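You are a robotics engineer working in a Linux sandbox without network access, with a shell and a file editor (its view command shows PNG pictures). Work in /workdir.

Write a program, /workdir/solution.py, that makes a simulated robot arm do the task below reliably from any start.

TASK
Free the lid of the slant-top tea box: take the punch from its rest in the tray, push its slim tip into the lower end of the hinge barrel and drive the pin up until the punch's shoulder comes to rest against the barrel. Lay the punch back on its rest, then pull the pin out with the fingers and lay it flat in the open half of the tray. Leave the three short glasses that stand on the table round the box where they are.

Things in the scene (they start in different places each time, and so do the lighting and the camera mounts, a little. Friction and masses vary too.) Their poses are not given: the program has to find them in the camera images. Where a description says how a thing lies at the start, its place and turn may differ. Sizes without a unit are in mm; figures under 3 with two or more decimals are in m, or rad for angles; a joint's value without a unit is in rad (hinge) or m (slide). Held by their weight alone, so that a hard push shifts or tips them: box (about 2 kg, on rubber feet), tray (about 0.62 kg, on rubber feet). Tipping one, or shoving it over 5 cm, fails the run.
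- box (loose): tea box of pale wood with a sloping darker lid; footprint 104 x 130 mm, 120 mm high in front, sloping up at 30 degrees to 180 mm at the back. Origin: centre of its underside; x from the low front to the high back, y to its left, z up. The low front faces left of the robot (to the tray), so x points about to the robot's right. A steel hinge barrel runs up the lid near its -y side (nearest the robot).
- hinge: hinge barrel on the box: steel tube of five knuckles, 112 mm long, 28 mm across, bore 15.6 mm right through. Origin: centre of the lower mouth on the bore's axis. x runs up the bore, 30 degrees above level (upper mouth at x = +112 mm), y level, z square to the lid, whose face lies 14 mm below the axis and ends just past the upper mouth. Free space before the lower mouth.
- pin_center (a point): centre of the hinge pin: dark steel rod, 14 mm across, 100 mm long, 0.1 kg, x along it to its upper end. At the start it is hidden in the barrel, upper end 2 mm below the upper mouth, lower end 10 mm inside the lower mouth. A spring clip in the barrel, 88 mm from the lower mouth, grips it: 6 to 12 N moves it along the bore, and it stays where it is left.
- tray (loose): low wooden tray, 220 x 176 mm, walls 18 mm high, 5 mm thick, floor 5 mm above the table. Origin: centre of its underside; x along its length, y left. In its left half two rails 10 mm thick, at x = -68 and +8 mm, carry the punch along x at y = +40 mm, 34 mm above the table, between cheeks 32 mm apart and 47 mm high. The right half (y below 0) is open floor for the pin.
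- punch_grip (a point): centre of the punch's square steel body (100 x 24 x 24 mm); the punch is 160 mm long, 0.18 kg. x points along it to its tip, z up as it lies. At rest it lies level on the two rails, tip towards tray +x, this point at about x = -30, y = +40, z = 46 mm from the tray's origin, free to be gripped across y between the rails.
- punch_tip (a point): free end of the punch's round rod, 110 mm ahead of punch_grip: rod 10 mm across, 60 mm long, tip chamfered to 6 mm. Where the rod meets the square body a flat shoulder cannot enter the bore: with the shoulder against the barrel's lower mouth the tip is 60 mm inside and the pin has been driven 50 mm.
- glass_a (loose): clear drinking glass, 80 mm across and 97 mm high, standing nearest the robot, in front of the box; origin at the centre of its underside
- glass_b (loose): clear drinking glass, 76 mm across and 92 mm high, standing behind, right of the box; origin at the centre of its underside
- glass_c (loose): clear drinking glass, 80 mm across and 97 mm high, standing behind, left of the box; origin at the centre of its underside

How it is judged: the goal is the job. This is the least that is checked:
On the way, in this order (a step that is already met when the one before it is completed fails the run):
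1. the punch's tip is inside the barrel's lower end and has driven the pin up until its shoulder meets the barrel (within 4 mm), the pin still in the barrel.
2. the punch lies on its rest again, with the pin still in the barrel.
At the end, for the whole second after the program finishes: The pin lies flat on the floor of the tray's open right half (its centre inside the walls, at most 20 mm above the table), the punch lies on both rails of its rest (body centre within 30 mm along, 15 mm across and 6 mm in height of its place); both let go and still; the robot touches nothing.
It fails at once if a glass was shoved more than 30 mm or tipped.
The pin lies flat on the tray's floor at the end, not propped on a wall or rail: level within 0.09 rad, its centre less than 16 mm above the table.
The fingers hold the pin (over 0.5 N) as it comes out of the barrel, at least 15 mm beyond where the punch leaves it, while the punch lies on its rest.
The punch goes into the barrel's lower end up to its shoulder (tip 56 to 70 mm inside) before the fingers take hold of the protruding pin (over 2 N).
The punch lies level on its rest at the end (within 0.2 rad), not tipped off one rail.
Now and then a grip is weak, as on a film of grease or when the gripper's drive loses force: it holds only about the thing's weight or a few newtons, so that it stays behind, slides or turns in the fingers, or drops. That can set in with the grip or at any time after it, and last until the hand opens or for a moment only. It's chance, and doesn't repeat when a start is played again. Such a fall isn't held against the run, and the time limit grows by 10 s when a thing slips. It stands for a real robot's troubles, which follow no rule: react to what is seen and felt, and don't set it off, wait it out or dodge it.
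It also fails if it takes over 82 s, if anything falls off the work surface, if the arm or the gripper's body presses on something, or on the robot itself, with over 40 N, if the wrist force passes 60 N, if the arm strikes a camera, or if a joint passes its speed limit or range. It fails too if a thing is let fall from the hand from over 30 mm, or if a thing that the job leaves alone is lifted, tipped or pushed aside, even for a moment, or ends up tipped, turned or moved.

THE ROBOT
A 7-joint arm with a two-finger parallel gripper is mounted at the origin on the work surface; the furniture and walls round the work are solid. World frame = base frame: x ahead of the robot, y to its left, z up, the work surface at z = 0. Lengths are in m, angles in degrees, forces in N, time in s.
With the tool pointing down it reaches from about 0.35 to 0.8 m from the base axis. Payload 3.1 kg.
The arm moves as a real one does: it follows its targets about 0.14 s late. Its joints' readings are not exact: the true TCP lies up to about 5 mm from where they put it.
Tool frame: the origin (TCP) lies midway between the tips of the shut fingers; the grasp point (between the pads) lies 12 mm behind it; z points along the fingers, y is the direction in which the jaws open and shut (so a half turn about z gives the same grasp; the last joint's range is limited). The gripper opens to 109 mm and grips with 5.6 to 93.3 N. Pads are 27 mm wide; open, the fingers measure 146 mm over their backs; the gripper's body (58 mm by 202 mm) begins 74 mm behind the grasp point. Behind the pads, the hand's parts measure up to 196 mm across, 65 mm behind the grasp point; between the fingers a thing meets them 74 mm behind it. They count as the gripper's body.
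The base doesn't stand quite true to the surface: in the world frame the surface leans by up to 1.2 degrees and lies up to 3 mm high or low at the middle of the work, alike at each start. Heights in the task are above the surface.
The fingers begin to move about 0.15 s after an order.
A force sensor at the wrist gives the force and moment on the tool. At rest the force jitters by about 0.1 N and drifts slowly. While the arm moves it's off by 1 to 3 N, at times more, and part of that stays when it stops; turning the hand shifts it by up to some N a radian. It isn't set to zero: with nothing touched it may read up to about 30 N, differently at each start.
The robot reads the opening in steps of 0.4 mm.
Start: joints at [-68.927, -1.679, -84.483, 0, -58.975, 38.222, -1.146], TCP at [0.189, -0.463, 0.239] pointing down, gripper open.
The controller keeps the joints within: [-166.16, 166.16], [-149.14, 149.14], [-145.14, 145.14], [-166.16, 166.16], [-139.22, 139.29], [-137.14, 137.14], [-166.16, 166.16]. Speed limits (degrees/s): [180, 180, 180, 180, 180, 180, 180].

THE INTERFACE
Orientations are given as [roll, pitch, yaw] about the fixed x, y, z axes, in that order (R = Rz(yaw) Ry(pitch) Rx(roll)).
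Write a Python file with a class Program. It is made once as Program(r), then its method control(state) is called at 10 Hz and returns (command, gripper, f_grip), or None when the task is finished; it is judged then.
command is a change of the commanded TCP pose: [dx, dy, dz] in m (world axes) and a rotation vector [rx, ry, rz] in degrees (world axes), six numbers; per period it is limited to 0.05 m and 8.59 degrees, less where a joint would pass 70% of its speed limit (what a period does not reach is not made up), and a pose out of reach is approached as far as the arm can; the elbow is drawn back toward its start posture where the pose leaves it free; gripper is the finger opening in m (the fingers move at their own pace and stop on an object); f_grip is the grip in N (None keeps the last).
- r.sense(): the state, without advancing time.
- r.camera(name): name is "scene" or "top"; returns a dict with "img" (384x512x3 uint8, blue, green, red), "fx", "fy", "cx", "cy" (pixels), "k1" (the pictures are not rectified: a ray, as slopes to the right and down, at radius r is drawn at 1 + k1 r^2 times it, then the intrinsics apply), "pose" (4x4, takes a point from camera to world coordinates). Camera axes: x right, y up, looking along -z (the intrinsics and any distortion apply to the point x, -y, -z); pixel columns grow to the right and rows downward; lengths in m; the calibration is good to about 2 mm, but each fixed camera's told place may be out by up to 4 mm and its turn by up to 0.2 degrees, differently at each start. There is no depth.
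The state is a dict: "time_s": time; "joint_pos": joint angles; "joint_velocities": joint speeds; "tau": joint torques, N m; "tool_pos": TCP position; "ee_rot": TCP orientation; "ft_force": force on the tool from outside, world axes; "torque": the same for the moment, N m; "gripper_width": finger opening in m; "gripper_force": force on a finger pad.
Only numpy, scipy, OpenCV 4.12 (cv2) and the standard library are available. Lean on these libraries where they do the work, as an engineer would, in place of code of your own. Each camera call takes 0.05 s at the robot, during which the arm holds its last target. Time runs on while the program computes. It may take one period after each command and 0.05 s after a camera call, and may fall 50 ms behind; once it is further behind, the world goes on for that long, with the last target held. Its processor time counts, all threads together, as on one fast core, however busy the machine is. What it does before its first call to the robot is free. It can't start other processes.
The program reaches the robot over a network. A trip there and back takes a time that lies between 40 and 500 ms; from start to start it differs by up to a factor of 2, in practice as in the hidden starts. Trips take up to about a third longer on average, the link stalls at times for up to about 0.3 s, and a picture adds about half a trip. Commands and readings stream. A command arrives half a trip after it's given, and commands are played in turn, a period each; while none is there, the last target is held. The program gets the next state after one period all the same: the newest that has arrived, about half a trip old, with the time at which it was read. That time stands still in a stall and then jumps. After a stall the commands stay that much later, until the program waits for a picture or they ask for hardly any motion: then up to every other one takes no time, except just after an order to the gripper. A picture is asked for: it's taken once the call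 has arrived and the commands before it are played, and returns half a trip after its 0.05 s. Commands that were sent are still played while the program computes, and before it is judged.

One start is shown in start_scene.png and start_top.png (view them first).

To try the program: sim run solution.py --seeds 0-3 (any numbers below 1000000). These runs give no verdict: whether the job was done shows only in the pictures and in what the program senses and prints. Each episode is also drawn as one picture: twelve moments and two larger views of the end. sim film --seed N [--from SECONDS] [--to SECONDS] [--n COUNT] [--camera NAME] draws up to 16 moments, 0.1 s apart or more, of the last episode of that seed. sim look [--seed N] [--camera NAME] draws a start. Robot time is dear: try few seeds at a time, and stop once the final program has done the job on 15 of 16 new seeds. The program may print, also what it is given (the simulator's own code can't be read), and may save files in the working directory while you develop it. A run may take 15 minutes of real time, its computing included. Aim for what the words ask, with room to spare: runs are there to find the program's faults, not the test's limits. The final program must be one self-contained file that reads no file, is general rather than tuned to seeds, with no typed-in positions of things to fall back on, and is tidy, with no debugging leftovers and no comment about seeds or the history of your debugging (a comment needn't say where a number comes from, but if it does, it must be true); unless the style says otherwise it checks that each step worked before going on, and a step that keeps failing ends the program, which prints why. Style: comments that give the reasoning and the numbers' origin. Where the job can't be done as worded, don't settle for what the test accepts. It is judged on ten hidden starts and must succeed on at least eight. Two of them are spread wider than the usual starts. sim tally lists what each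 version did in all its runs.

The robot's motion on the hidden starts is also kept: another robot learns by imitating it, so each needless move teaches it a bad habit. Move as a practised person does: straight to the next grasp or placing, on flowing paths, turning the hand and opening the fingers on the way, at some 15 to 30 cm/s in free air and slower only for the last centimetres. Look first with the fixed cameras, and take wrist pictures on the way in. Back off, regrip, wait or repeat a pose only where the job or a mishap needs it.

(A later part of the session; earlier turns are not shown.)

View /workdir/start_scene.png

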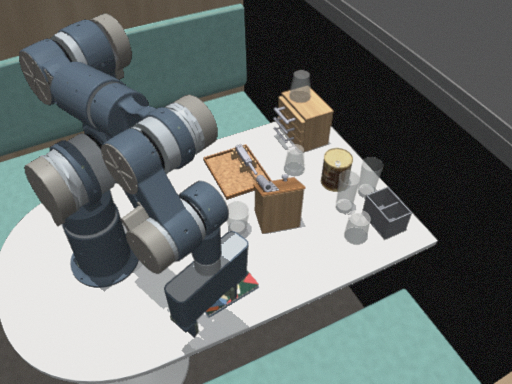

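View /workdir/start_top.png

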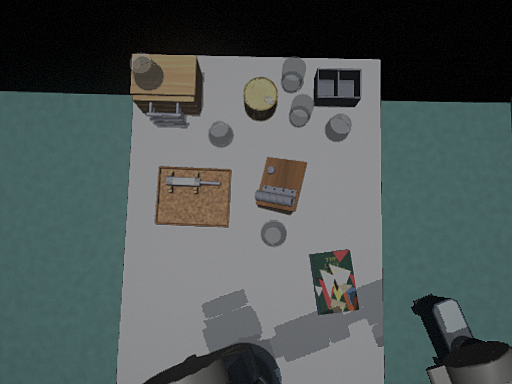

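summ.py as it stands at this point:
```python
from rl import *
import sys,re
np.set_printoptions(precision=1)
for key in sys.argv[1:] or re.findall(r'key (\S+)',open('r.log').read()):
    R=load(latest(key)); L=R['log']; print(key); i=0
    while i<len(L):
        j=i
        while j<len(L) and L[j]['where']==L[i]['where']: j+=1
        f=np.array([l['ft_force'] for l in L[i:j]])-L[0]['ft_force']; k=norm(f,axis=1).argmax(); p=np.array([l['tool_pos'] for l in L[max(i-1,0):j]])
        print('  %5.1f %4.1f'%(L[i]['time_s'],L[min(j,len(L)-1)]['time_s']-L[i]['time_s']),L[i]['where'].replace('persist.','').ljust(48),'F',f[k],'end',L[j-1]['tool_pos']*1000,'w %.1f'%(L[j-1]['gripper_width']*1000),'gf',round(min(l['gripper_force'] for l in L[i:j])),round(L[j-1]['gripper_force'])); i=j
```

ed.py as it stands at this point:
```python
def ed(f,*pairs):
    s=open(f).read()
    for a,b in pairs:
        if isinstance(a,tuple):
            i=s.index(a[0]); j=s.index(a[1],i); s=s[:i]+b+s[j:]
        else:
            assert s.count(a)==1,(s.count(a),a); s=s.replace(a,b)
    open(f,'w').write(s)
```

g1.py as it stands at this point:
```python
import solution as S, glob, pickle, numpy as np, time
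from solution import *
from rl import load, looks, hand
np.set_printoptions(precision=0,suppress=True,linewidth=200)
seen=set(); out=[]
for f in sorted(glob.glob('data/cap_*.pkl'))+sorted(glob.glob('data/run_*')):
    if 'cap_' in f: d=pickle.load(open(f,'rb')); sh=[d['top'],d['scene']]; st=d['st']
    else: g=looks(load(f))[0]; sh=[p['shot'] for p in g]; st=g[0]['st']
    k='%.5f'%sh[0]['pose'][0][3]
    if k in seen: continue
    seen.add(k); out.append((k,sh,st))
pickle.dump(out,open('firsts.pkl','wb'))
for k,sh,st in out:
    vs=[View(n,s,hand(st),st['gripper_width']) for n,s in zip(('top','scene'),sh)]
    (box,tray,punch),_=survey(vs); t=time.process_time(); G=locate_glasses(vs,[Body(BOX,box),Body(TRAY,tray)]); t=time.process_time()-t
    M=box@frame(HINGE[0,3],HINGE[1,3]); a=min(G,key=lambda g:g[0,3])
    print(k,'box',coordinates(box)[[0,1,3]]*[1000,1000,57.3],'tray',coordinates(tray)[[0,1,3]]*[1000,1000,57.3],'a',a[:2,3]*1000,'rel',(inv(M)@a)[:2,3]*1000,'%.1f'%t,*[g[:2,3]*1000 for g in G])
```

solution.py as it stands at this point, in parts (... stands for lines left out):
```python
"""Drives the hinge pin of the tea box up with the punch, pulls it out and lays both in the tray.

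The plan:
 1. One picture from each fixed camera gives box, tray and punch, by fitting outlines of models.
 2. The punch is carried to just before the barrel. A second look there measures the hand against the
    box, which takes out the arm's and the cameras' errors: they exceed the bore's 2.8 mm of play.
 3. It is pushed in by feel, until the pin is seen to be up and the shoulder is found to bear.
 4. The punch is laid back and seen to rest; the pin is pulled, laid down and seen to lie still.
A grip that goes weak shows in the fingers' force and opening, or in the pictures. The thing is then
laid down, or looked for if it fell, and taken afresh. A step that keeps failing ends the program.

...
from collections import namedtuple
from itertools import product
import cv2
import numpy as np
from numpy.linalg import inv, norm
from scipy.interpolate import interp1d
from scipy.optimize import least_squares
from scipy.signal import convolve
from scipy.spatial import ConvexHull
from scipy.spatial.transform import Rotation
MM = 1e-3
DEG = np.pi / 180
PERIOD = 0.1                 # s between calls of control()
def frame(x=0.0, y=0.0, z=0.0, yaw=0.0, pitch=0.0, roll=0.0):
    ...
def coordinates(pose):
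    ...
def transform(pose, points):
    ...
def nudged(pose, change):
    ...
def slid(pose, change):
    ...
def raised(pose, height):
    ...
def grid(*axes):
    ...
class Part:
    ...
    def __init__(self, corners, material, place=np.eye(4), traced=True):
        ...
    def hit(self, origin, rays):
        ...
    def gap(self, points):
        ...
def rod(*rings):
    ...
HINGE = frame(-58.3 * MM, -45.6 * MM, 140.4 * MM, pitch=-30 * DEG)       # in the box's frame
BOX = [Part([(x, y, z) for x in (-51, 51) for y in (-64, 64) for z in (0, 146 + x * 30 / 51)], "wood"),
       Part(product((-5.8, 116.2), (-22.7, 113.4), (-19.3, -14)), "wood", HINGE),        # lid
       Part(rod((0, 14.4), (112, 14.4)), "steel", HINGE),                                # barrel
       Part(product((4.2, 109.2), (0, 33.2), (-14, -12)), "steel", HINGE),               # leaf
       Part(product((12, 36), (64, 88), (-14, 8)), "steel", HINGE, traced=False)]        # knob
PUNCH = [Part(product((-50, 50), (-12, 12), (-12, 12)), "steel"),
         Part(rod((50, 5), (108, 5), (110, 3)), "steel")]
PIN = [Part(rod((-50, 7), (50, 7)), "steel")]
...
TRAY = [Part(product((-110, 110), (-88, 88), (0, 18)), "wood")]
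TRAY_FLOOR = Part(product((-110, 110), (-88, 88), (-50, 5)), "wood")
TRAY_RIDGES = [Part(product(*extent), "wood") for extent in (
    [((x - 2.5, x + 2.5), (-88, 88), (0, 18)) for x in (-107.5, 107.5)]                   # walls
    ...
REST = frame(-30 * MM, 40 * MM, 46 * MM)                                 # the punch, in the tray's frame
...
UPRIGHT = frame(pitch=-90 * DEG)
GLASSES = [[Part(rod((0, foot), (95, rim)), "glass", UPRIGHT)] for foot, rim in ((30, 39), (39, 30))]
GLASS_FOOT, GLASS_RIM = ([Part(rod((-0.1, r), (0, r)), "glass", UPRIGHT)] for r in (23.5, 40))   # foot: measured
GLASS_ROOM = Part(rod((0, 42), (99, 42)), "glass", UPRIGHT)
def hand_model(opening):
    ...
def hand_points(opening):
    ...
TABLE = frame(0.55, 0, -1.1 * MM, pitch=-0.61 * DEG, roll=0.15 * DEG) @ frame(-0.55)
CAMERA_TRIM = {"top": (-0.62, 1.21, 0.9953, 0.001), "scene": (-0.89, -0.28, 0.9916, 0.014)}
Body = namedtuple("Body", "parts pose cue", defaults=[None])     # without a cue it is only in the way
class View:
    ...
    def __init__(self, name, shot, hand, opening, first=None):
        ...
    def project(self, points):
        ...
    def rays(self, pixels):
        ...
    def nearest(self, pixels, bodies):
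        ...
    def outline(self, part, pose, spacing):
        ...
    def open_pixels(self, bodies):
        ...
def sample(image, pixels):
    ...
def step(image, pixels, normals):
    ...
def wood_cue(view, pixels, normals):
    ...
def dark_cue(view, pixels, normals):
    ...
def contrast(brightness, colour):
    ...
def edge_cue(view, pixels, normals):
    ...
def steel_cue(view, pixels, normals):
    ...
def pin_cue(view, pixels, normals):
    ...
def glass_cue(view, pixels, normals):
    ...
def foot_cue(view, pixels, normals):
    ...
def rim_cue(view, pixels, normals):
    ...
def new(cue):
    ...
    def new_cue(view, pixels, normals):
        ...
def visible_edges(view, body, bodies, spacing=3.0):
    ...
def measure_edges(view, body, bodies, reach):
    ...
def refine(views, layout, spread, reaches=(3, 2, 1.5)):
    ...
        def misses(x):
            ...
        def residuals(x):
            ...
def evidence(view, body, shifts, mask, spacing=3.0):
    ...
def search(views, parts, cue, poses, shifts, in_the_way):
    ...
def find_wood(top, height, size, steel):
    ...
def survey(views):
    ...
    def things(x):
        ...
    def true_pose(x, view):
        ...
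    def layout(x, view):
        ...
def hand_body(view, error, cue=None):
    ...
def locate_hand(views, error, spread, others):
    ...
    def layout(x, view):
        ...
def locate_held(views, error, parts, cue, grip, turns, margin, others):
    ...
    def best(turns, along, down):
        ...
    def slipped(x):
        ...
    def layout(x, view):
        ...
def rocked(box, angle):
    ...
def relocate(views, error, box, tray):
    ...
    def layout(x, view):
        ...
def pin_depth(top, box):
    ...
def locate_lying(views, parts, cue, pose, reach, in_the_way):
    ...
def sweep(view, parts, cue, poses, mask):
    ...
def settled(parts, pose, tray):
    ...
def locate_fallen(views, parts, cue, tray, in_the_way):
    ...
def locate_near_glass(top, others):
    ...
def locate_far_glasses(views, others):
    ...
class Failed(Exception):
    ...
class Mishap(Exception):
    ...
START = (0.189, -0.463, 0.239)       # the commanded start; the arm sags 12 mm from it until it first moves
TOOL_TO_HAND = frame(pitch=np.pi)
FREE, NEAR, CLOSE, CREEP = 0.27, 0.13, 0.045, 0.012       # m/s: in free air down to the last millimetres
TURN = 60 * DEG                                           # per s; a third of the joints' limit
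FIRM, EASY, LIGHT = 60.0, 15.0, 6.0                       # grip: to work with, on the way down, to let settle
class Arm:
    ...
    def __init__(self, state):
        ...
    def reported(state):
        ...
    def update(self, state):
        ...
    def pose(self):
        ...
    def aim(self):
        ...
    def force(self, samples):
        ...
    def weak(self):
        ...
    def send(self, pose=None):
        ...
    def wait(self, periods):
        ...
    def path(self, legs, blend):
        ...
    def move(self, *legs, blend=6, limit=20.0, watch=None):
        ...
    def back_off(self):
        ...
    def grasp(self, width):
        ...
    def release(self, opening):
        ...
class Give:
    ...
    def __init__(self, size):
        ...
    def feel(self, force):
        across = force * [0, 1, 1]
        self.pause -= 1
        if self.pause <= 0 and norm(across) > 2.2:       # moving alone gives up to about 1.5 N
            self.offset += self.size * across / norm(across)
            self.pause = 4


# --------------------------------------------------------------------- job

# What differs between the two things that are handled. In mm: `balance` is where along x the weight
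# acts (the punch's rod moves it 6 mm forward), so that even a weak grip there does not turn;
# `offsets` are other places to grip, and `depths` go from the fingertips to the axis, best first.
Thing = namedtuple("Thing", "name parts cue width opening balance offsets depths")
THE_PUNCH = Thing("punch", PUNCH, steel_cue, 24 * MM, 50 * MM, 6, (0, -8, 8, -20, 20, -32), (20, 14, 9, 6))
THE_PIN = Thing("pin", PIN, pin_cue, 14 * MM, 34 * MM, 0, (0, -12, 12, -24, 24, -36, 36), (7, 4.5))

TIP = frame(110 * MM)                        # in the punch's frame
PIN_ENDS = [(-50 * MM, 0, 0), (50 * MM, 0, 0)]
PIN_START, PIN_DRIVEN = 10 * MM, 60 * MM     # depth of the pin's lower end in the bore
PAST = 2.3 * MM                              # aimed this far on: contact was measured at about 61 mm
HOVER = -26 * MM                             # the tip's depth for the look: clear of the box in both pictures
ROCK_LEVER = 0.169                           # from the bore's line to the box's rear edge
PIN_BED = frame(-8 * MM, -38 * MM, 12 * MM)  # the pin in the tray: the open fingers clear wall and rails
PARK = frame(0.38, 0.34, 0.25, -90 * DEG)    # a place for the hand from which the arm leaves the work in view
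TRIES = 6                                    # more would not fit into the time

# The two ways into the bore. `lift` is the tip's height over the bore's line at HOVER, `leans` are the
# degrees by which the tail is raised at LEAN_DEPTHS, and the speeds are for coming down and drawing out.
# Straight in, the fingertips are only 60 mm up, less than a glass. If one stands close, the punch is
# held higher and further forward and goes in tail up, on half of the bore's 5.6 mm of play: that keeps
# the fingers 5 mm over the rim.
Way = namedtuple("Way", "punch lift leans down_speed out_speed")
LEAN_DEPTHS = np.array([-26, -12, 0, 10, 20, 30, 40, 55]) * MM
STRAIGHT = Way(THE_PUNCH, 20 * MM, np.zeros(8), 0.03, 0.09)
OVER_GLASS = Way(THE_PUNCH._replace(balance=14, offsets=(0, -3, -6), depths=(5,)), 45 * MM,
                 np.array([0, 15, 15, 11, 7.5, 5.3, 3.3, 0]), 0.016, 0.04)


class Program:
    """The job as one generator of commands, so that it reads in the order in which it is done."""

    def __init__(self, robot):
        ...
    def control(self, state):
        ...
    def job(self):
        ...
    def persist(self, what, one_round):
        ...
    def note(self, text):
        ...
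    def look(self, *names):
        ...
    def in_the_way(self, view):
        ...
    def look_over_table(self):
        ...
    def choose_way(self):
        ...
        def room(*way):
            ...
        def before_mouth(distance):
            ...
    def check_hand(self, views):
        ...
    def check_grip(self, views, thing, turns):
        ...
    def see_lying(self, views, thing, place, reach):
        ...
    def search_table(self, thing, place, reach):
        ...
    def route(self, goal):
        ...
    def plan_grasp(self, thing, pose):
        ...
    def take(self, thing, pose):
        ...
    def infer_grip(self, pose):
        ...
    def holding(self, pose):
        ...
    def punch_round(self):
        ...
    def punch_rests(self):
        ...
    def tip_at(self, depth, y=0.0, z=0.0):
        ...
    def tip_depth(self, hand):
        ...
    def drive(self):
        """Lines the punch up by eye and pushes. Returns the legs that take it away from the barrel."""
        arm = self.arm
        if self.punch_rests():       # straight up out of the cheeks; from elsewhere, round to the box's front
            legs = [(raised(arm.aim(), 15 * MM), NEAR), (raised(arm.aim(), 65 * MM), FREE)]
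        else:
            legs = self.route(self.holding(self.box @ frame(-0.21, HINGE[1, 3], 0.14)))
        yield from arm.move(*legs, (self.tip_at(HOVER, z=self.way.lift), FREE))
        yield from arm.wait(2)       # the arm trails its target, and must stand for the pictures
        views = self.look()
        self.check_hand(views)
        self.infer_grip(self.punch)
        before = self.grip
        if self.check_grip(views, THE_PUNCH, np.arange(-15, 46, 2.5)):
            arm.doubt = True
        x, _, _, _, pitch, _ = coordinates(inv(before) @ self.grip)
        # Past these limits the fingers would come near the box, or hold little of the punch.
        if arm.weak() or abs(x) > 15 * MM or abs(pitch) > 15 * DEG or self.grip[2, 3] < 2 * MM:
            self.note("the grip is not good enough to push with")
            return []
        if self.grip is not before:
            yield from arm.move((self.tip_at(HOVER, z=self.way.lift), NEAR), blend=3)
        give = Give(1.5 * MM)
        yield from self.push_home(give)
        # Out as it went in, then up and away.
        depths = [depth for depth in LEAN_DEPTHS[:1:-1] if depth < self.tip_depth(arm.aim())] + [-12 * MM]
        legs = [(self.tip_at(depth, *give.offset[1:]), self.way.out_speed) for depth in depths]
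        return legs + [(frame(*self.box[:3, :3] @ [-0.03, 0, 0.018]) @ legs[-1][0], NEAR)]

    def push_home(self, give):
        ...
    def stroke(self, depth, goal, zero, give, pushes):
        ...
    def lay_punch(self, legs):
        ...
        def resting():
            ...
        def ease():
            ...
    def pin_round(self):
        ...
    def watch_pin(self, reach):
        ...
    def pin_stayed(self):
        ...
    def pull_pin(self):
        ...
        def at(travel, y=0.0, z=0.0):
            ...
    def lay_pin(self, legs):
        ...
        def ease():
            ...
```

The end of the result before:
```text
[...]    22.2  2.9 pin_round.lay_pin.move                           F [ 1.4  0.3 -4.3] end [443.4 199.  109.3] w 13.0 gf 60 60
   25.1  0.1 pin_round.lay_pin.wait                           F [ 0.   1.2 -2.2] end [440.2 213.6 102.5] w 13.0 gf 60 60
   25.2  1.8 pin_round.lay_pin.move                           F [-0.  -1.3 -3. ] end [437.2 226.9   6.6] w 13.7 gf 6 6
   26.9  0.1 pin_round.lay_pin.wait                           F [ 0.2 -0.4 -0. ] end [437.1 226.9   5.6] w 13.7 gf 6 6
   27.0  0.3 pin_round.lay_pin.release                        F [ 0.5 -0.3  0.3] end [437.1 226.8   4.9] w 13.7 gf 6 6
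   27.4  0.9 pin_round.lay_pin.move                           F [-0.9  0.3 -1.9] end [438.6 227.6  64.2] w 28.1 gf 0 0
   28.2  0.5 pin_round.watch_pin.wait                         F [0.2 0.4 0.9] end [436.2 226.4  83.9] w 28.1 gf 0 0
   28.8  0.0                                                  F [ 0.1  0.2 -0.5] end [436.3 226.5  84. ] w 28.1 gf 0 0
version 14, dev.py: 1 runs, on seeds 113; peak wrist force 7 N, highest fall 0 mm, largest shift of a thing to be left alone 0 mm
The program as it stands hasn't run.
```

```bash
cd /workdir && sim run dev2.py --seeds 29-31 > r.log; cat r.log >> all.log; awk '/^       [0-9]/{ if (NR%2==0) print; next } {print}' r.log | grep -v 'printed\|drawn'; python summ.py | grep 'punch_round\|^0'; sim tally | tail -2
```

```text
seed 29: ran (44.2 s, 1.23 s of it while the program computed)
  peaks (forces smoothed over 0.04 s; joint_speed as a share of its limit): {'wrist_N': 12.53, 'joint_speed': 0.26}
    key 0.36829
    7.4 s: the grip is not good enough to push with
    11.4 s: the punch lies on its rest
       14.39 -26.8 [-1.2  0.2 -0.1] 60 [0. 0. 0.]
       14.60 -23.2 [-1.1 -0.3  0.1] 60 [0. 0. 0.]
       14.79 -19.4 [-0.1 -0.   0.3] 60 [0. 0. 0.]
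       14.98 -16.5 [-0.5  0.1  0.3] 60 [0. 0. 0.]
       15.19 -13.2 [-0.5  0.4 -0.1] 60 [0. 0. 0.]
       15.39 -9.3 [-0.3  0.   0.1] 60 [0. 0. 0.]
       15.60 -8.0 [-0.5 -0.4 -0.1] 60 [0. 0. 0.]
       15.80 -3.8 [-0.8  0.6  0.7] 60 [0. 0. 0.]
       16.00 2.0 [-0.2 -0.1  0.1] 60 [0. 0. 0.]
       16.20 5.6 [-0.1 -0.6 -0.7] 60 [0. 0. 0.]
       16.40 9.7 [-0.4 -0.6  0. ] 60 [0. 0. 0.]
       16.59 14.1 [-3.8 -0.2  0.8] 60 [0. 0. 0.]
       16.79 22.2 [-2.9 -0.4  0.2] 60 [0. 0. 0.]
       17.00 31.3 [-3.3 -0.   0.7] 60 [0. 0. 0.]
       17.19 39.2 [-2.1  0.5 -0.1] 60 [0. 0. 0.]
       17.40 47.4 [-3.   0.2 -0.7] 60 [0. 0. 0.]
       17.60 54.1 [-3.2 -0.5 -0.9] 60 [0. 0. 0.]
       17.80 57.1 [-4.9 -0.5  0.5] 60 [0. 0. 0.]
    PUSHED depth 62.3 rock 2.54 pin 52.7 rise 2.1 [0. 0. 0.]
       19.25 52.3 [ 0.3 -0.1  0. ] 60 [0.  0.  1.2]
       19.43 53.3 [0.1 0.4 0.6] 60 [0.  0.  1.2]
       19.64 57.5 [-2.1  0.5 -0.6] 60 [0.  0.  1.2]
       19.85 61.9 [-3.2  0.1  0.2] 60 [0.  0.  1.2]
    PUSHED depth 64.4 rock 0.53 pin 60.7 rise 2.1 [0.  0.  1.2]
    20.3 s: the shoulder is against the barrel, the pin 60.7 mm up the bore
    26.5 s: the punch lies on its rest
    30.9 s: the fingers lost their hold
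    42.8 s: the pin lies in the tray at x = -10, y = -40 mm
    42.8 s: done
seed 30: ran (28.38 s, 0.71 s of it while the program computed)
  peaks (forces smoothed over 0.04 s; joint_speed as a share of its limit): {'wrist_N': 6.41, 'joint_speed': 0.26}
    key 0.33710
       7.40 -26.5 [-0.9  0.6  0.5] 60 [0. 0. 0.]
       7.60 -23.4 [-0.3 -0.2  0.8] 60 [0. 0. 0.]
       7.81 -19.1 [0.3 1.1 0.1] 60 [0. 0. 0.]
       8.01 -16.1 [ 0.  -0.1 -0.3] 60 [0. 0. 0.]
       8.21 -12.7 [ 0.5 -0.2  0.9] 60 [0. 0. 0.]
       8.41 -9.2 [-0.2  0.6  0.7] 60 [0. 0. 0.]
       8.61 -7.7 [-0.5 -0.   0.4] 60 [0. 0. 0.]
       8.81 -3.4 [ 0.4 -0.   0.4] 60 [0. 0. 0.]
       9.01 2.4 [ 0.5  0.2 -0.2] 60 [0. 0. 0.]
       9.21 5.8 [0.4 0.  0.3] 60 [0. 0. 0.]
       9.41 9.9 [-0.7 -0.4  0. ] 60 [0. 0. 0.]
       9.61 15.3 [-3.5 -0.2  1. ] 60 [0. 0. 0.]
       9.81 22.8 [-3.9  0.2 -0.2] 60 [0. 0. 0.]
       10.01 31.5 [-4.5 -1.3 -1.4] 60 [0. 0. 0.]
       10.20 39.2 [-3.9 -0.3 -0.2] 60 [0. 0. 0.]
       10.41 47.5 [-3.8 -0.3 -1.1] 60 [0. 0. 0.]
       10.60 53.9 [-4.  -0.2 -1.4] 60 [0. 0. 0.]
       10.80 57.7 [-3.7 -0.2 -1. ] 60 [0. 0. 0.]
    PUSHED depth 62.3 rock 0.62 pin 58.7 rise 1.4 [0. 0. 0.]
    11.4 s: the shoulder is against the barrel, the pin 58.7 mm up the bore
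    16.1 s: the punch lies on its rest
    27.1 s: the pin lies in the tray at x = -6, y = -41 mm
    27.1 s: done
seed 31: ran (28.94 s, 0.85 s of it while the program computed)
  peaks (forces smoothed over 0.04 s; joint_speed as a share of its limit): {'wrist_N': 6.73, 'joint_speed': 0.24}
    key 0.33959
       7.46 -27.0 [-1.3  0.   0.1] 60 [0. 0. 0.]
       7.66 -22.9 [0.7 1.1 0.7] 60 [0. 0. 0.]
       7.86 -19.2 [-0.2 -0.1 -0.3] 60 [0. 0. 0.]
       8.06 -16.2 [ 0.1 -0.3  0.6] 60 [0. 0. 0.]
       8.26 -13.2 [0.9 0.  0.3] 60 [0. 0. 0.]
       8.46 -9.4 [ 0.6 -0.1 -0.2] 60 [0. 0. 0.]
       8.66 -8.4 [0.6 0.  0. ] 60 [0. 0. 0.]
       8.86 -4.4 [0.3 0.2 0.4] 60 [0. 0. 0.]
       8.89 -3.6 [0.2 0.1 0.4] 60 [0. 0. 0.]
       9.25 3.1 [-0.5 -0.1 -0.2] 60 [0. 0. 0.]
       9.46 7.0 [ 0.2 -0.  -0.4] 60 [0. 0. 0.]
       9.66 9.9 [-4.1 -0.4  0.5] 60 [0. 0. 0.]
       9.85 17.1 [-3.2  0.9  0.4] 60 [0. 0. 0.]
       10.06 25.6 [-3.3  0.3  0.1] 60 [0. 0. 0.]
       10.26 34.2 [-4.3 -0.3 -0.5] 60 [0. 0. 0.]
       10.46 42.3 [-3.7  0.8 -0.7] 60 [0. 0. 0.]
       10.66 50.0 [-3.7 -0.1 -1.5] 60 [0. 0. 0.]
       10.86 55.6 [-3.2 -0.  -0.8] 60 [0. 0. 0.]
    PUSHED depth 62.3 rock 0.61 pin 58.7 rise 1.3 [0. 0. 0.]
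    11.5 s: the shoulder is against the barrel, the pin 58.7 mm up the bore
    16.4 s: the punch lies on its rest
    27.6 s: the pin lies in the tray at x = -2, y = -42 mm
    27.6 s: done
3 run
0.36829
    0.0  5.1 punch_round.take.move                            F [-0.  -0.3 -2.4] end [568.5 219.5  45.7] w 50.0 gf 0 0
    5.1  0.4 punch_round.take.grasp                           F [ 0.2 -0.9 -0.5] end [569.  219.6  40.8] w 44.3 gf 0 0
    5.5  1.4 punch_round.drive.move                           F [ 0.5 -0.7 -3.8] end [534.3 107.1 110. ] w 23.8 gf 37 37
    6.9  0.2 punch_round.drive.wait                           F [ 0.2 -2.1 -3.6] end [528.5  88.9 109.7] w 23.8 gf 37 37
    7.1  1.5 punch_round.lay_punch.move                       F [ 0.8 -2.4 -3.4] end [559.6 200.7 102.2] w 23.8 gf 37 37
    8.6  0.2 punch_round.lay_punch.wait                       F [ 0.1  0.5 -2.9] end [565.3 219.  101.1] w 23.8 gf 37 37
    8.8  2.2 punch_round.lay_punch.move                       F [ 0.9 -0.1 -3. ] end [567.3 224.   41.6] w 24.1 gf 8 8
   10.9  0.3 punch_round.lay_punch.release                    F [ 0.5 -0.5 -2. ] end [567.5 224.   40.9] w 24.1 gf 8 8
   11.2  0.6 punch_round.take.move                            F [ 0.7 -0.8 -0.3] end [567.1 223.   39.5] w 50.0 gf 0 0
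   11.8  0.4 punch_round.take.grasp                           F [ 0.1 -0.7 -0.5] end [565.6 219.2  39.7] w 38.9 gf 0 0
   12.2  1.4 punch_round.drive.move                           F [ 2.9 -0.6 -4.5] end [533.9 104.8 110.6] w 23.8 gf 60 60
   13.6  0.2 punch_round.drive.wait                           F [-0.4 -2.5 -2.7] end [528.3  85.  110.4] w 23.8 gf 20 20
   13.8  4.1 punch_round.drive.push_home.stroke               F [ 0.7  2.6 -5.6] end [513.4 -13.5 113. ] w 23.8 gf 60 60
   17.9  0.2 punch_round.drive.push_home.wait                 F [ 1.3  2.7 -4.2] end [513.  -16.2 114.7] w 23.8 gf 60 60
   18.1  0.9 punch_round.drive.push_home.move                 F [ 1.4  2.8 -4.2] end [512.8 -15.5 114.4] w 23.8 gf 60 60
   18.9  0.1 punch_round.drive.push_home.wait                 F [ 1.5  2.3 -4.8] end [512.8 -11.7 112. ] w 23.8 gf 60 60
   19.1  0.8 punch_round.drive.push_home.stroke               F [ 0.9  0.9 -4.3] end [512.6 -15.7 115.4] w 23.8 gf 60 60
   19.9  0.2 punch_round.drive.push_home.wait                 F [ 0.8  2.1 -4.2] end [512.2 -17.5 116.4] w 23.8 gf 60 60
   20.0  3.8 punch_round.lay_punch.move                       F [ 1.1  1.9 -4.5] end [555.8 185.9 103.9] w 23.8 gf 60 60
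   23.8  0.2 punch_round.lay_punch.wait                       F [ 1.   0.7 -2.1] end [563.7 212.8  98.8] w 23.8 gf 60 60
   24.0  2.0 punch_round.lay_punch.move                       F [-1.6 -1.5  8.4] end [568.2 219.4  42.1] w 24.1 gf 8 8
   26.0  0.3 punch_round.lay_punch.release                    F [-2.  -1.9 12.5] end [568.5 219.5  42. ] w 24.1 gf 8 8
0.33710
    0.0  4.8 punch_round.take.move                            F [-0.2  0.4 -2. ] end [519.2 183.6  44.2] w 50.0 gf 0 0
    4.8  0.4 punch_round.take.grasp                           F [ 0.2  0.6 -0.5] end [519.6 183.6  40.1] w 41.8 gf 0 0
    5.2  1.4 punch_round.drive.move                           F [ 2.3  0.5 -4.5] end [505.6  90.8 110.2] w 23.8 gf 54 60
    6.6  0.2 punch_round.drive.wait                           F [ 0.3 -0.  -3.3] end [502.9  75.3 110.2] w 23.8 gf 60 60
    6.8  4.1 punch_round.drive.push_home.stroke               F [-0.7  4.  -5.8] end [506.5 -24.9 111.9] w 23.8 gf 60 60
   10.9  0.2 punch_round.drive.push_home.wait                 F [-0.   4.2 -5.7] end [506.8 -27.3 113.7] w 23.8 gf 60 60
   11.1  4.6 punch_round.lay_punch.move                       F [-0.7  5.5 -4.4] end [520.2 186.5  41.2] w 24.1 gf 8 8
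   15.7  0.3 punch_round.lay_punch.release                    F [ 0.3  0.6 -2. ] end [520.2 186.6  40.1] w 24.1 gf 8 8
0.33959
    0.0  4.8 punch_round.take.move                            F [ 0.1  1.1 -1.9] end [542.4 204.   44.6] w 50.0 gf 0 0
    4.8  0.4 punch_round.take.grasp                           F [-0.1  0.3 -0.9] end [543.  203.9  40.4] w 40.3 gf 0 0
    5.2  1.4 punch_round.drive.move                           F [ 2.3  1.  -4.9] end [560.2  69.9 111.3] w 23.8 gf 53 60
    6.7  0.2 punch_round.drive.wait                           F [ 0.3  0.7 -3.6] end [562.   50.5 111.2] w 23.8 gf 60 60
    6.8  4.1 punch_round.drive.push_home.stroke               F [ 0.1  3.4 -5.6] end [559.8 -46.9 112.6] w 23.8 gf 60 60
   11.0  0.2 punch_round.drive.push_home.wait                 F [ 0.2  3.6 -4.9] end [559.6 -49.9 114.4] w 23.8 gf 60 60
   11.2  4.8 punch_round.lay_punch.move                       F [-0.3  4.7 -6.1] end [543.1 205.4  42. ] w 24.1 gf 8 8
   16.0  0.3 punch_round.lay_punch.release                    F [ 0.4 -0.1 -2.3] end [543.3 205.5  40.4] w 24.1 gf 8 8
version 15, dev2.py: 3 runs, on seeds 29-31; peak wrist force 12 N, highest fall 1 mm, largest shift of a thing to be left alone 0 mm
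The program as it stands hasn't run.
```

```bash
cd /workdir && python - <<'E'
from ed import ed
ed('solution.py',
("[-26, -12, 0, 10, 20, 30, 40, 55]","[-26, -12, 0, 10, 20, 30, 40, 60]"),("[0, 15, 15, 11, 7.5, 5.3, 3.3, 0]","[0, 15, 15, 11, 7.5, 5.3, 3.8, 2.4]"),
("        give = Give(1.5 * MM)\n","        give = Give(1.5 * MM)\n        if arm.doubt:                # a sag too small to see would let the body catch on the lid's lip\n            give.offset[2] = 0.8 * MM\n"))
E
sleep 420; ls looks | wc -l; cat > g4.py <<'E'
import pickle, numpy as np, glob
from solution import *
np.set_printoptions(precision=0,suppress=True,linewidth=200)
F=pickle.load(open('firsts.pkl','rb'))
pose=np.mean([sh[0]['pose'] for _,sh,_ in F],0); pose[:3,:3]=Rotation.from_matrix(pose[:3,:3]).as_matrix(); R=[]
for f in sorted(glob.glob('looks/*')):
    img=cv2.imread(f); v=View('top',dict(F[0][1][0],img=img,pose=pose),np.eye(4),.1)
    box=find_wood(v,155,(108,136),(-60,38,-60,-13)); tray=find_wood(v,18,(220,176),(-80,20,28,52))
    x,fit=refine([v],lambda x,view:[Body(BOX,slid(box,x),wood_cue),Body(TRAY,slid(tray,x[3:]),wood_cue)],[.02,.02,.1]*2,(5,3,2)); box,tray=slid(box,x),slid(tray,x[3:])
    P=Program.__new__(Program); P.box=box; P.punch=tray@REST; P.near_glass=locate_near_glass(v,[Body(BOX,box),Body(TRAY,tray)]); P.note=lambda t:0
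    w=P.choose_way(); rel=(inv(box@frame(HINGE[0,3],HINGE[1,3]))@P.near_glass)[:2,3]*1000
    if w is OVER_GLASS or rel[1]>-95 or min(fit)<.6: print(f,rel,w is OVER_GLASS,np.array(fit)*100)
    bed=tray@PIN_BED@frame(.023,0,-.0045); gap=GLASS_ROOM.gap(transform(inv(P.near_glass)@bed,hand_points(.034))).min()
    R.append((tray[0,3],gap,f,v,img,tray,box))
print('bed gap',sorted(round(r[1]*1000) for r in R)[:5]); ims=[]
for _,_,f,v,img,tray,box in sorted(R,key=lambda r:-r[0])[:8]:
    im=cv2.resize((255*(img/255)**.7).astype(np.uint8),None,fx=2,fy=2)
    for H in (tray@REST@frame(.006,0,-.02),box@HINGE@frame(-.044,0,-.02)):
        c=v.project(transform(H,grid([-.029,.029],[-.101,.101],[.086]))); cv2.polylines(im,[cv2.convexHull((c*2).astype(np.int32))],1,(0,0,255))
    im=im[100:520,240:700]; cv2.putText(im,f[10:-4],(380,400),0,.7,(0,255,255)); ims.append(im)
cv2.imwrite('z.png',np.vstack([np.hstack(ims[i:i+4]) for i in (0,4)]))
E
OMP_NUM_THREADS=1 OPENBLAS_NUM_THREADS=1 python g4.py
```

View /workdir/z.png

```text
92
looks/top_1004.png [-87. -92.] False [100. 100.]
looks/top_1058.png [-30. -81.] True [ 82. 100.]
looks/top_113.png [-57. -60.] True [ 86. 100.]
bed gap [44, 69, 78, 85, 88]
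```

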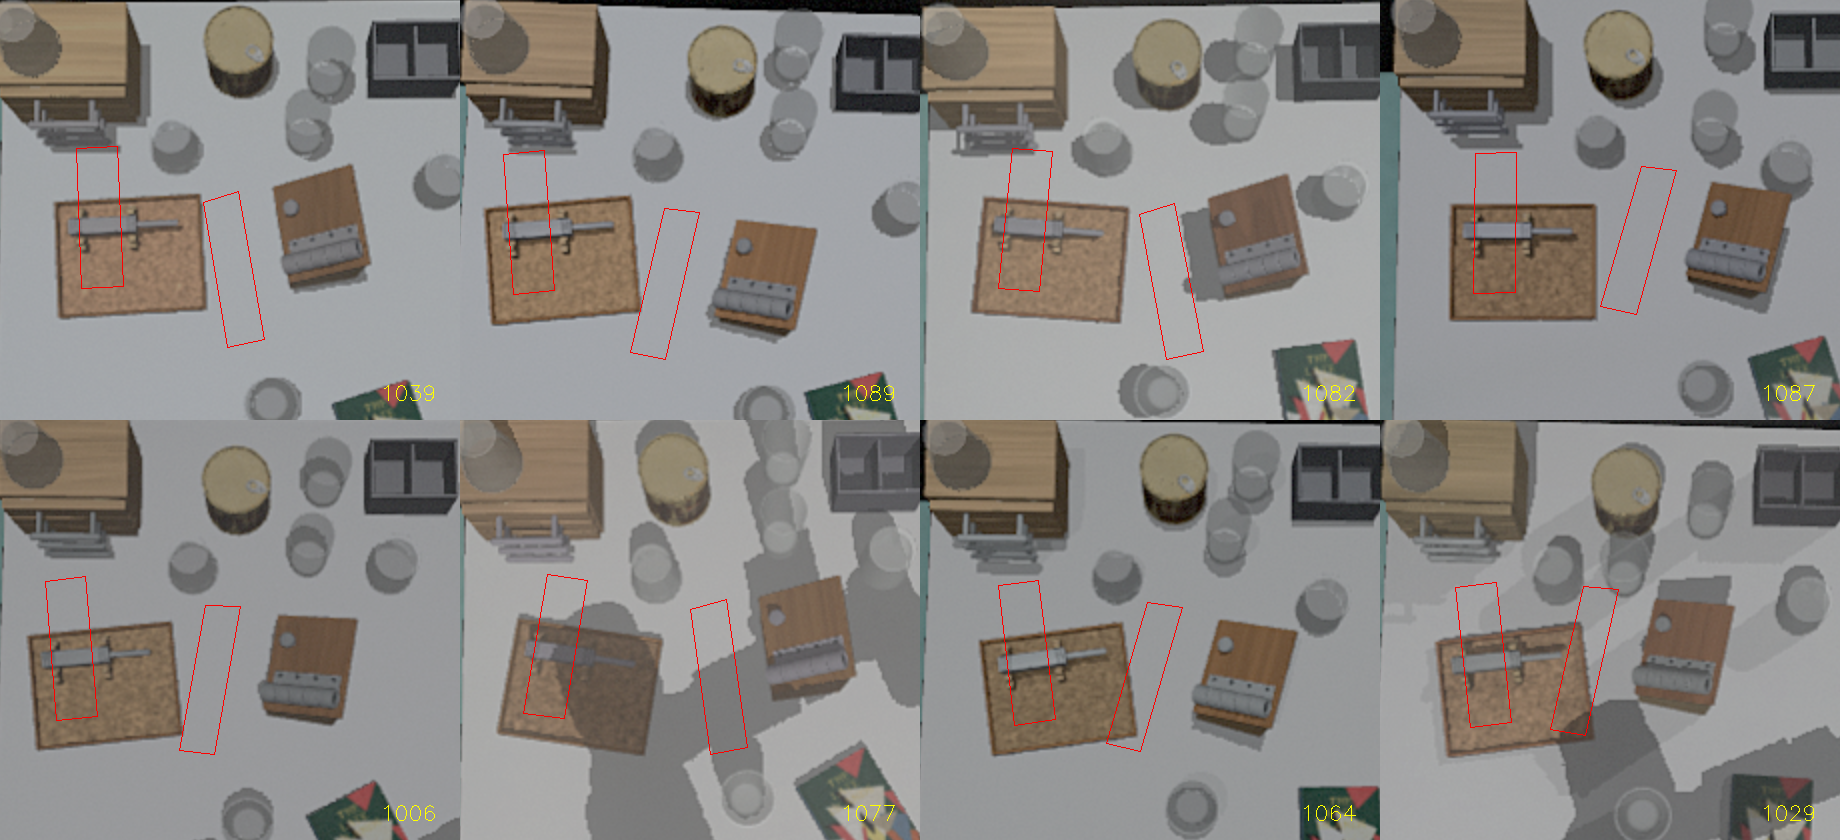

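```bash
cd /workdir && python - <<'E'
from ed import ed
ed('solution.py',
(" 1. One picture from each fixed camera gives box, tray and punch, by fitting outlines of models.\n",
 " 1. One picture from each fixed camera gives box, tray, punch and the nearest glass, by fitting the\n    outlines of models. If that glass is close to the way in, the punch is held so as to pass over it.\n"))
E
pyflakes solution.py; awk 'length>118{print FNR": "length}' solution.py; grep -n -i 'seed\|debug\|DBG\|open(' solution.py; sed -n '/^# A glass tapers/,/^def hand_model/p;/^def glass_cue/,/^def new/p;/^def locate_near_glass/,/^# -* motion/p;/^# -* job/,/def control/p;/def look_over_table/,/def check_hand/p;/def plan_grasp/,/def push_home/p' solution.py
```

```text
# A glass tapers, and may stand either way up. The room kept for it is 2 mm more than the largest.
UPRIGHT = frame(pitch=-90 * DEG)
GLASSES = [[Part(rod((0, foot), (95, rim)), "glass", UPRIGHT)] for foot, rim in ((30, 39), (39, 30))]
GLASS_FOOT, GLASS_RIM = ([Part(rod((-0.1, r), (0, r)), "glass", UPRIGHT)] for r in (23.5, 40))   # foot: measured
GLASS_ROOM = Part(rod((0, 42), (99, 42)), "glass", UPRIGHT)


def hand_model(opening):
def glass_cue(view, pixels, normals):
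    """A glass darkens the table a little, without colouring it."""
    plain = np.prod([abs(sample(view.colour, pixels + d * normals)) < 0.2 for d in (-4, -1.5, 1.5, 4)], 0)
    return step(view.log, pixels, normals) / 0.08 * plain


def foot_cue(view, pixels, normals):
    """From above, the thick foot of an upright glass is lighter than the wall round it."""
    return -glass_cue(view, pixels, normals)


def rim_cue(view, pixels, normals):
    """Its rim is darker than the lit table and lighter than a shadow."""
    return abs(glass_cue(view, pixels, normals))


def new(cue):
def locate_near_glass(top, others):
    """Pose of the glass in front of the box, to about 3 mm, or None.

    The arm hides it from the scene camera at the start. From above, its foot tells it from its shadow.
    """
    places, middle = grid(np.arange(-0.3, 0, 0.003), np.arange(-0.25, 0.15, 0.003), [0]), TABLE @ frame(0.55)
    mask, shifts = top.open_pixels(others), places @ middle[:3, :3].T
    foot = evidence(top, Body(GLASS_FOOT, middle @ frame(z=15 * MM), foot_cue), shifts, mask, 2.0)
    rim = evidence(top, Body(GLASS_RIM, middle @ frame(z=97 * MM), rim_cue), shifts, mask, 2.0)
    scores = 2 * foot + rim          # the foot's outline is about half as long
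    return middle @ frame(*places[scores.argmax()]) if scores.max() > 50 else None          # measured: 80 or more


def locate_far_glasses(views, others):
    """Rough poses of the five most glass-like outlines behind the box, where tall glasses stand too."""
    places = grid(np.arange(0.05, 0.32, 0.005), np.arange(-0.42, 0.42, 0.005), [0])
    middle, scores = TABLE @ frame(0.55), 0
    for view in views:
        mask, shifts = view.open_pixels(others), places @ middle[:3, :3].T
        seen = [evidence(view, Body(shape, middle, glass_cue), shifts, mask, 4.0) for shape in GLASSES]
        scores = scores + np.maximum(seen, 0)
    scores, glasses = scores.max(0), []
    for _ in range(5):
        best = places[scores.argmax()]
        glasses.append(middle @ frame(*best))
        scores[norm(places - best, axis=1) < 0.06] = -np.inf
    return glasses


# ------------------------------------------------------------------ motion
# --------------------------------------------------------------------- job

# What differs between the two things that are handled. In mm: `balance` is where along x the weight
# acts (the punch's rod moves it 6 mm forward), so that even a weak grip there does not turn;
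# `offsets` are other places to grip, and `depths` go from the fingertips to the axis, best first.
Thing = namedtuple("Thing", "name parts cue width opening balance offsets depths")
THE_PUNCH = Thing("punch", PUNCH, steel_cue, 24 * MM, 50 * MM, 6, (0, -8, 8, -20, 20, -32), (20, 14, 9, 6))
THE_PIN = Thing("pin", PIN, pin_cue, 14 * MM, 34 * MM, 0, (0, -12, 12, -24, 24, -36, 36), (7, 4.5))

TIP = frame(110 * MM)                        # in the punch's frame
PIN_ENDS = [(-50 * MM, 0, 0), (50 * MM, 0, 0)]
PIN_START, PIN_DRIVEN = 10 * MM, 60 * MM     # depth of the pin's lower end in the bore
PAST = 2.3 * MM                              # aimed this far on: contact was measured at about 61 mm
HOVER = -26 * MM                             # the tip's depth for the look: clear of the box in both pictures
ROCK_LEVER = 0.169                           # from the bore's line to the box's rear edge
PIN_BED = frame(-8 * MM, -38 * MM, 12 * MM)  # the pin in the tray: the open fingers clear wall and rails
PARK = frame(0.38, 0.34, 0.25, -90 * DEG)    # a place for the hand from which the arm leaves the work in view
TRIES = 6                                    # more would not fit into the time

# The two ways into the bore. `lift` is the tip's height over the bore's line at HOVER, `leans` are the
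# degrees by which the tail is raised at LEAN_DEPTHS, and the speeds are for coming down and drawing out.
# Straight in, the fingertips are only 60 mm up, less than a glass. If one stands close, the punch is
# held higher and further forward and goes in tail up, on half of the bore's 5.6 mm of play: that keeps
# the fingers 5 mm over the rim.
Way = namedtuple("Way", "punch lift leans down_speed out_speed")
LEAN_DEPTHS = np.array([-26, -12, 0, 10, 20, 30, 40, 60]) * MM
STRAIGHT = Way(THE_PUNCH, 20 * MM, np.zeros(8), 0.03, 0.09)
OVER_GLASS = Way(THE_PUNCH._replace(balance=14, offsets=(0, -3, -6), depths=(5,)), 45 * MM,
                 np.array([0, 15, 15, 11, 7.5, 5.3, 3.8, 2.4]), 0.016, 0.04)


class Program:
    """The job as one generator of commands, so that it reads in the order in which it is done."""

    def __init__(self, robot):
        self.robot = robot
        self.arm = Arm(robot.sense())
        self.first = {}              # the first view from each camera
        self.box = self.tray = None  # poses
        self.near_glass = None
        self.far_glasses = []        # out of the job's way, so looked for only if something has fallen
        self.way = None              # STRAIGHT or OVER_GLASS
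        self.punch = self.pin = None     # poses while they lie loose
        self.driven = False          # whether the shoulder has met the barrel
        self.pin_at = PIN_START      # None once the pin is out of the barrel
        self.grip = None             # pose of the held thing in the hand frame
        self.taken = None            # reported hand pose at the last grasp
        self.steps = self.job()

    def control(self, state):
    def look_over_table(self):
        views = self.look()
        (self.box, self.tray, self.punch), fits = survey(views)
        for name, fit in zip(("box", "tray", "punch"), fits):
            if fit < 0.5:            # good fits were measured at 0.8 or more
                raise Failed("the %s is not to be seen" % name)
        self.first = {view.name: view for view in views}
        self.near_glass = locate_near_glass(views[0], [Body(BOX, self.box), Body(TRAY, self.tray)])
        self.way = self.choose_way()
        # The hand in these pictures shows most of the cameras' shared error, so the first grasp is
        # centred. At the work the error was measured to be 1.8 and 0.5 mm more than seen here.
        error, fit = locate_hand(views, np.zeros(6), 3 * MM, [])
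        if fit > 0.5:
            self.arm.error[:2] = error[:2] + [1.8 * MM, 0.5 * MM]

    def choose_way(self):
        """STRAIGHT if the fingers pass the near glass with 15 mm to spare, and otherwise OVER_GLASS."""
        if self.near_glass is None:
            return OVER_GLASS

        def room(*way):
            points = np.vstack([np.linspace(a, b, 50) for a, b in zip(way, way[1:])])
            return norm(points[:, :2] - self.near_glass[:2, 3], axis=1).min() - 40 * MM

        def before_mouth(distance):
            return transform(self.box, HINGE[:3, 3] - [distance * MM, 0, 0])

        # Either way, the punch's body (12 mm to each side) is below the rim along this stretch.
        if room(before_mouth(165), before_mouth(65)) < 9 * MM:
            raise Failed("a glass stands in the punch's way")
        # The fingers reach 29 mm to each side.
        if room(self.punch[:3, 3], before_mouth(135), before_mouth(15)) > (29 + 15) * MM:
            return STRAIGHT
        self.note("a glass stands close to the punch's way, so the fingers will pass over it")
        return OVER_GLASS

    def check_hand(self, views):
    def plan_grasp(self, thing, pose):
        """The best hand pose for picking the thing up: deep, at its balance point and clear of the rest."""
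        solids = [(part, self.box) for part in BOX] + [(part, self.tray) for part in TRAY_RIDGES]
        solids += [(GLASS_ROOM, glass) for glass in [self.near_glass] + self.far_glasses if glass is not None]
        if thing is THE_PIN:
            solids += [(part, self.punch) for part in PUNCH]
        points = hand_points(thing.opening)
        yaw_now, bearing = coordinates(self.arm.aim())[3], np.arctan2(pose[1, 3], pose[0, 3])
        options = []
        for flip, offset, tilt, depth in product((0, np.pi), thing.offsets, (0, -15, 15, -30, 30), thing.depths):
            hand = pose @ frame((thing.balance + offset) * MM, 0, 0, flip, tilt * DEG) @ frame(z=-depth * MM)
            yaw = np.arctan2(hand[1, 0], hand[0, 0])
            if abs(yaw - bearing) < 145 * DEG:           # the last joint turns 166 degrees each way
                cost = abs(offset) + abs(tilt) + 2 * (thing.depths[0] - depth) + abs(yaw - yaw_now)
                options.append((cost, hand))
        # Take the cheapest that has 6 mm of room all the way down, or else the one with the most.
        best = (-np.inf, None)
        for _, hand in sorted(options, key=lambda option: option[0]):
            low = transform(hand, points)
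            over_table, over_floor = transform(inv(TABLE), low)[:, 2], TRAY_FLOOR.gap(transform(inv(self.tray), low))
            if min(over_table.min(), over_floor.min()) < 1.5 * MM:
                continue
            swept = np.vstack([low + rise * hand[:3, 2] for rise in (0, 0.03, 0.06)])
            room = min(part.gap(transform(inv(place), swept)).min() for part, place in solids)
            if room > 6 * MM:
                return hand
            if room > best[0] + 1 * MM:
                best = (room, hand)
        if best[0] < -1 * MM:
            raise Failed("there is no room to grasp the %s where it lies" % thing.name)
        return best[1]

    def take(self, thing, pose):
        """Goes to a thing that lies loose, setting the fingers on the way, and grasps it."""
        arm = self.arm
        hand = self.plan_grasp(thing, pose)
        arm.opening = thing.opening
        off = norm(arm.aim()[:3, 3] - hand[:3, 3])
        if off < 25 * MM and abs(coordinates(inv(hand) @ arm.aim())[3]) < 15 * DEG:
            yield from arm.move((hand, CLOSE), blend=3)          # the open fingers are round it already
        else:
            above = hand @ frame(z=40 * MM)
            yield from arm.move(*self.route(above), (above, FREE), (hand @ frame(z=12 * MM), NEAR), (hand, CLOSE),
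                                limit=8.0)
        yield from arm.grasp(thing.width)
        self.taken = Arm.reported(arm.state)
        self.infer_grip(pose)

    def infer_grip(self, pose):
        """The grip that follows from where the thing lay; the shutting jaws centre and align it."""
        x, _, z, yaw, pitch, _ = coordinates(inv(nudged(self.taken, self.arm.error)) @ pose)
        self.grip = frame(x, 0, z, np.pi * round(yaw / np.pi), pitch)

    def holding(self, pose):
        """The hand pose that puts the held thing at this pose."""
        return pose @ inv(self.grip)

    # ---- the punch

    def punch_round(self):
        """Takes the punch, drives the pin if that is still to do, and lays the punch on its rest.

        Laying it down is also the cure for a bad grip: the next round takes it afresh.
        """
        arm, reach = self.arm, (30 * MM, 4 * MM, 0)      # the cheeks leave it 4 mm to each side
        try:
            fresh = not arm.held_width
            if fresh:
                yield from self.take(THE_PUNCH if self.driven else self.way.punch, self.punch)
            if fresh and not self.driven:
                legs = yield from self.drive()
            else:
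                legs = self.route(self.holding(self.tray @ REST))
            yield from self.lay_punch(legs)
        except Mishap as why:
            self.note(why)
            if arm.held_width:
                return False
            yield from arm.release(THE_PUNCH.opening)
        self.punch = self.see_lying(self.look("scene"), THE_PUNCH, self.tray @ REST, reach)
        if self.punch is None:
            self.punch = yield from self.search_table(THE_PUNCH, REST, reach)
        if self.punch_rests():
            self.note("the punch lies on its rest")
        return self.driven and self.punch_rests()

    def punch_rests(self):
        x, y, z, yaw, pitch, _ = abs(coordinates(inv(self.tray @ REST) @ self.punch))
        # The body lies on both rails while it is less than 17 mm off along them.
        return x < 13 * MM and y < 7 * MM and z < 5 * MM and max(yaw, pitch) < 8 * DEG

    def tip_at(self, depth, y=0.0, z=0.0):
        """The hand pose that lines the punch up with the bore, its tip this far inside."""
        # The rod has 2.8 mm of play, but the body clears the lid's lip by only 2 mm: aim 0.4 mm high.
        # A lean turns it about a point inside the bore, so that the mouth and the tip share the offset.
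        lean, ahead = np.interp(depth, LEAN_DEPTHS, self.way.leans) * DEG, 0.6 * max(depth, 0)
        tip = self.box @ HINGE @ frame(depth - ahead, y, z + 0.4 * MM, pitch=lean) @ frame(ahead)
        return self.holding(tip @ inv(TIP))

    def tip_depth(self, hand):
        return (inv(self.box @ HINGE) @ hand @ self.grip @ TIP)[0, 3]

    def drive(self):
        """Lines the punch up by eye and pushes. Returns the legs that take it away from the barrel."""
        arm = self.arm
        if self.punch_rests():       # straight up out of the cheeks; from elsewhere, round to the box's front
            legs = [(raised(arm.aim(), 15 * MM), NEAR), (raised(arm.aim(), 65 * MM), FREE)]
        else:
            legs = self.route(self.holding(self.box @ frame(-0.21, HINGE[1, 3], 0.14)))
        yield from arm.move(*legs, (self.tip_at(HOVER, z=self.way.lift), FREE))
        yield from arm.wait(2)       # the arm trails its target, and must stand for the pictures
        views = self.look()
        self.check_hand(views)
        self.infer_grip(self.punch)
        before = self.grip
        if self.check_grip(views, THE_PUNCH, np.arange(-15, 46, 2.5)):
            arm.doubt = True
        x, _, _, _, pitch, _ = coordinates(inv(before) @ self.grip)
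        # Past these limits the fingers would come near the box, or hold little of the punch.
        if arm.weak() or abs(x) > 15 * MM or abs(pitch) > 15 * DEG or self.grip[2, 3] < 2 * MM:
            self.note("the grip is not good enough to push with")
            return []
        if self.grip is not before:
            yield from arm.move((self.tip_at(HOVER, z=self.way.lift), NEAR), blend=3)
        give = Give(1.5 * MM)
        if arm.doubt:                # a sag too small to see would let the body catch on the lid's lip
            give.offset[2] = 0.8 * MM
        yield from self.push_home(give)
        # Out as it went in, then up and away.
        depths = [depth for depth in LEAN_DEPTHS[:1:-1] if depth < self.tip_depth(arm.aim())] + [-12 * MM]
        legs = [(self.tip_at(depth, *give.offset[1:]), self.way.out_speed) for depth in depths]
        return legs + [(frame(*self.box[:3, :3] @ [-0.03, 0, 0.018]) @ legs[-1][0], NEAR)]

    def push_home(self, give):
```

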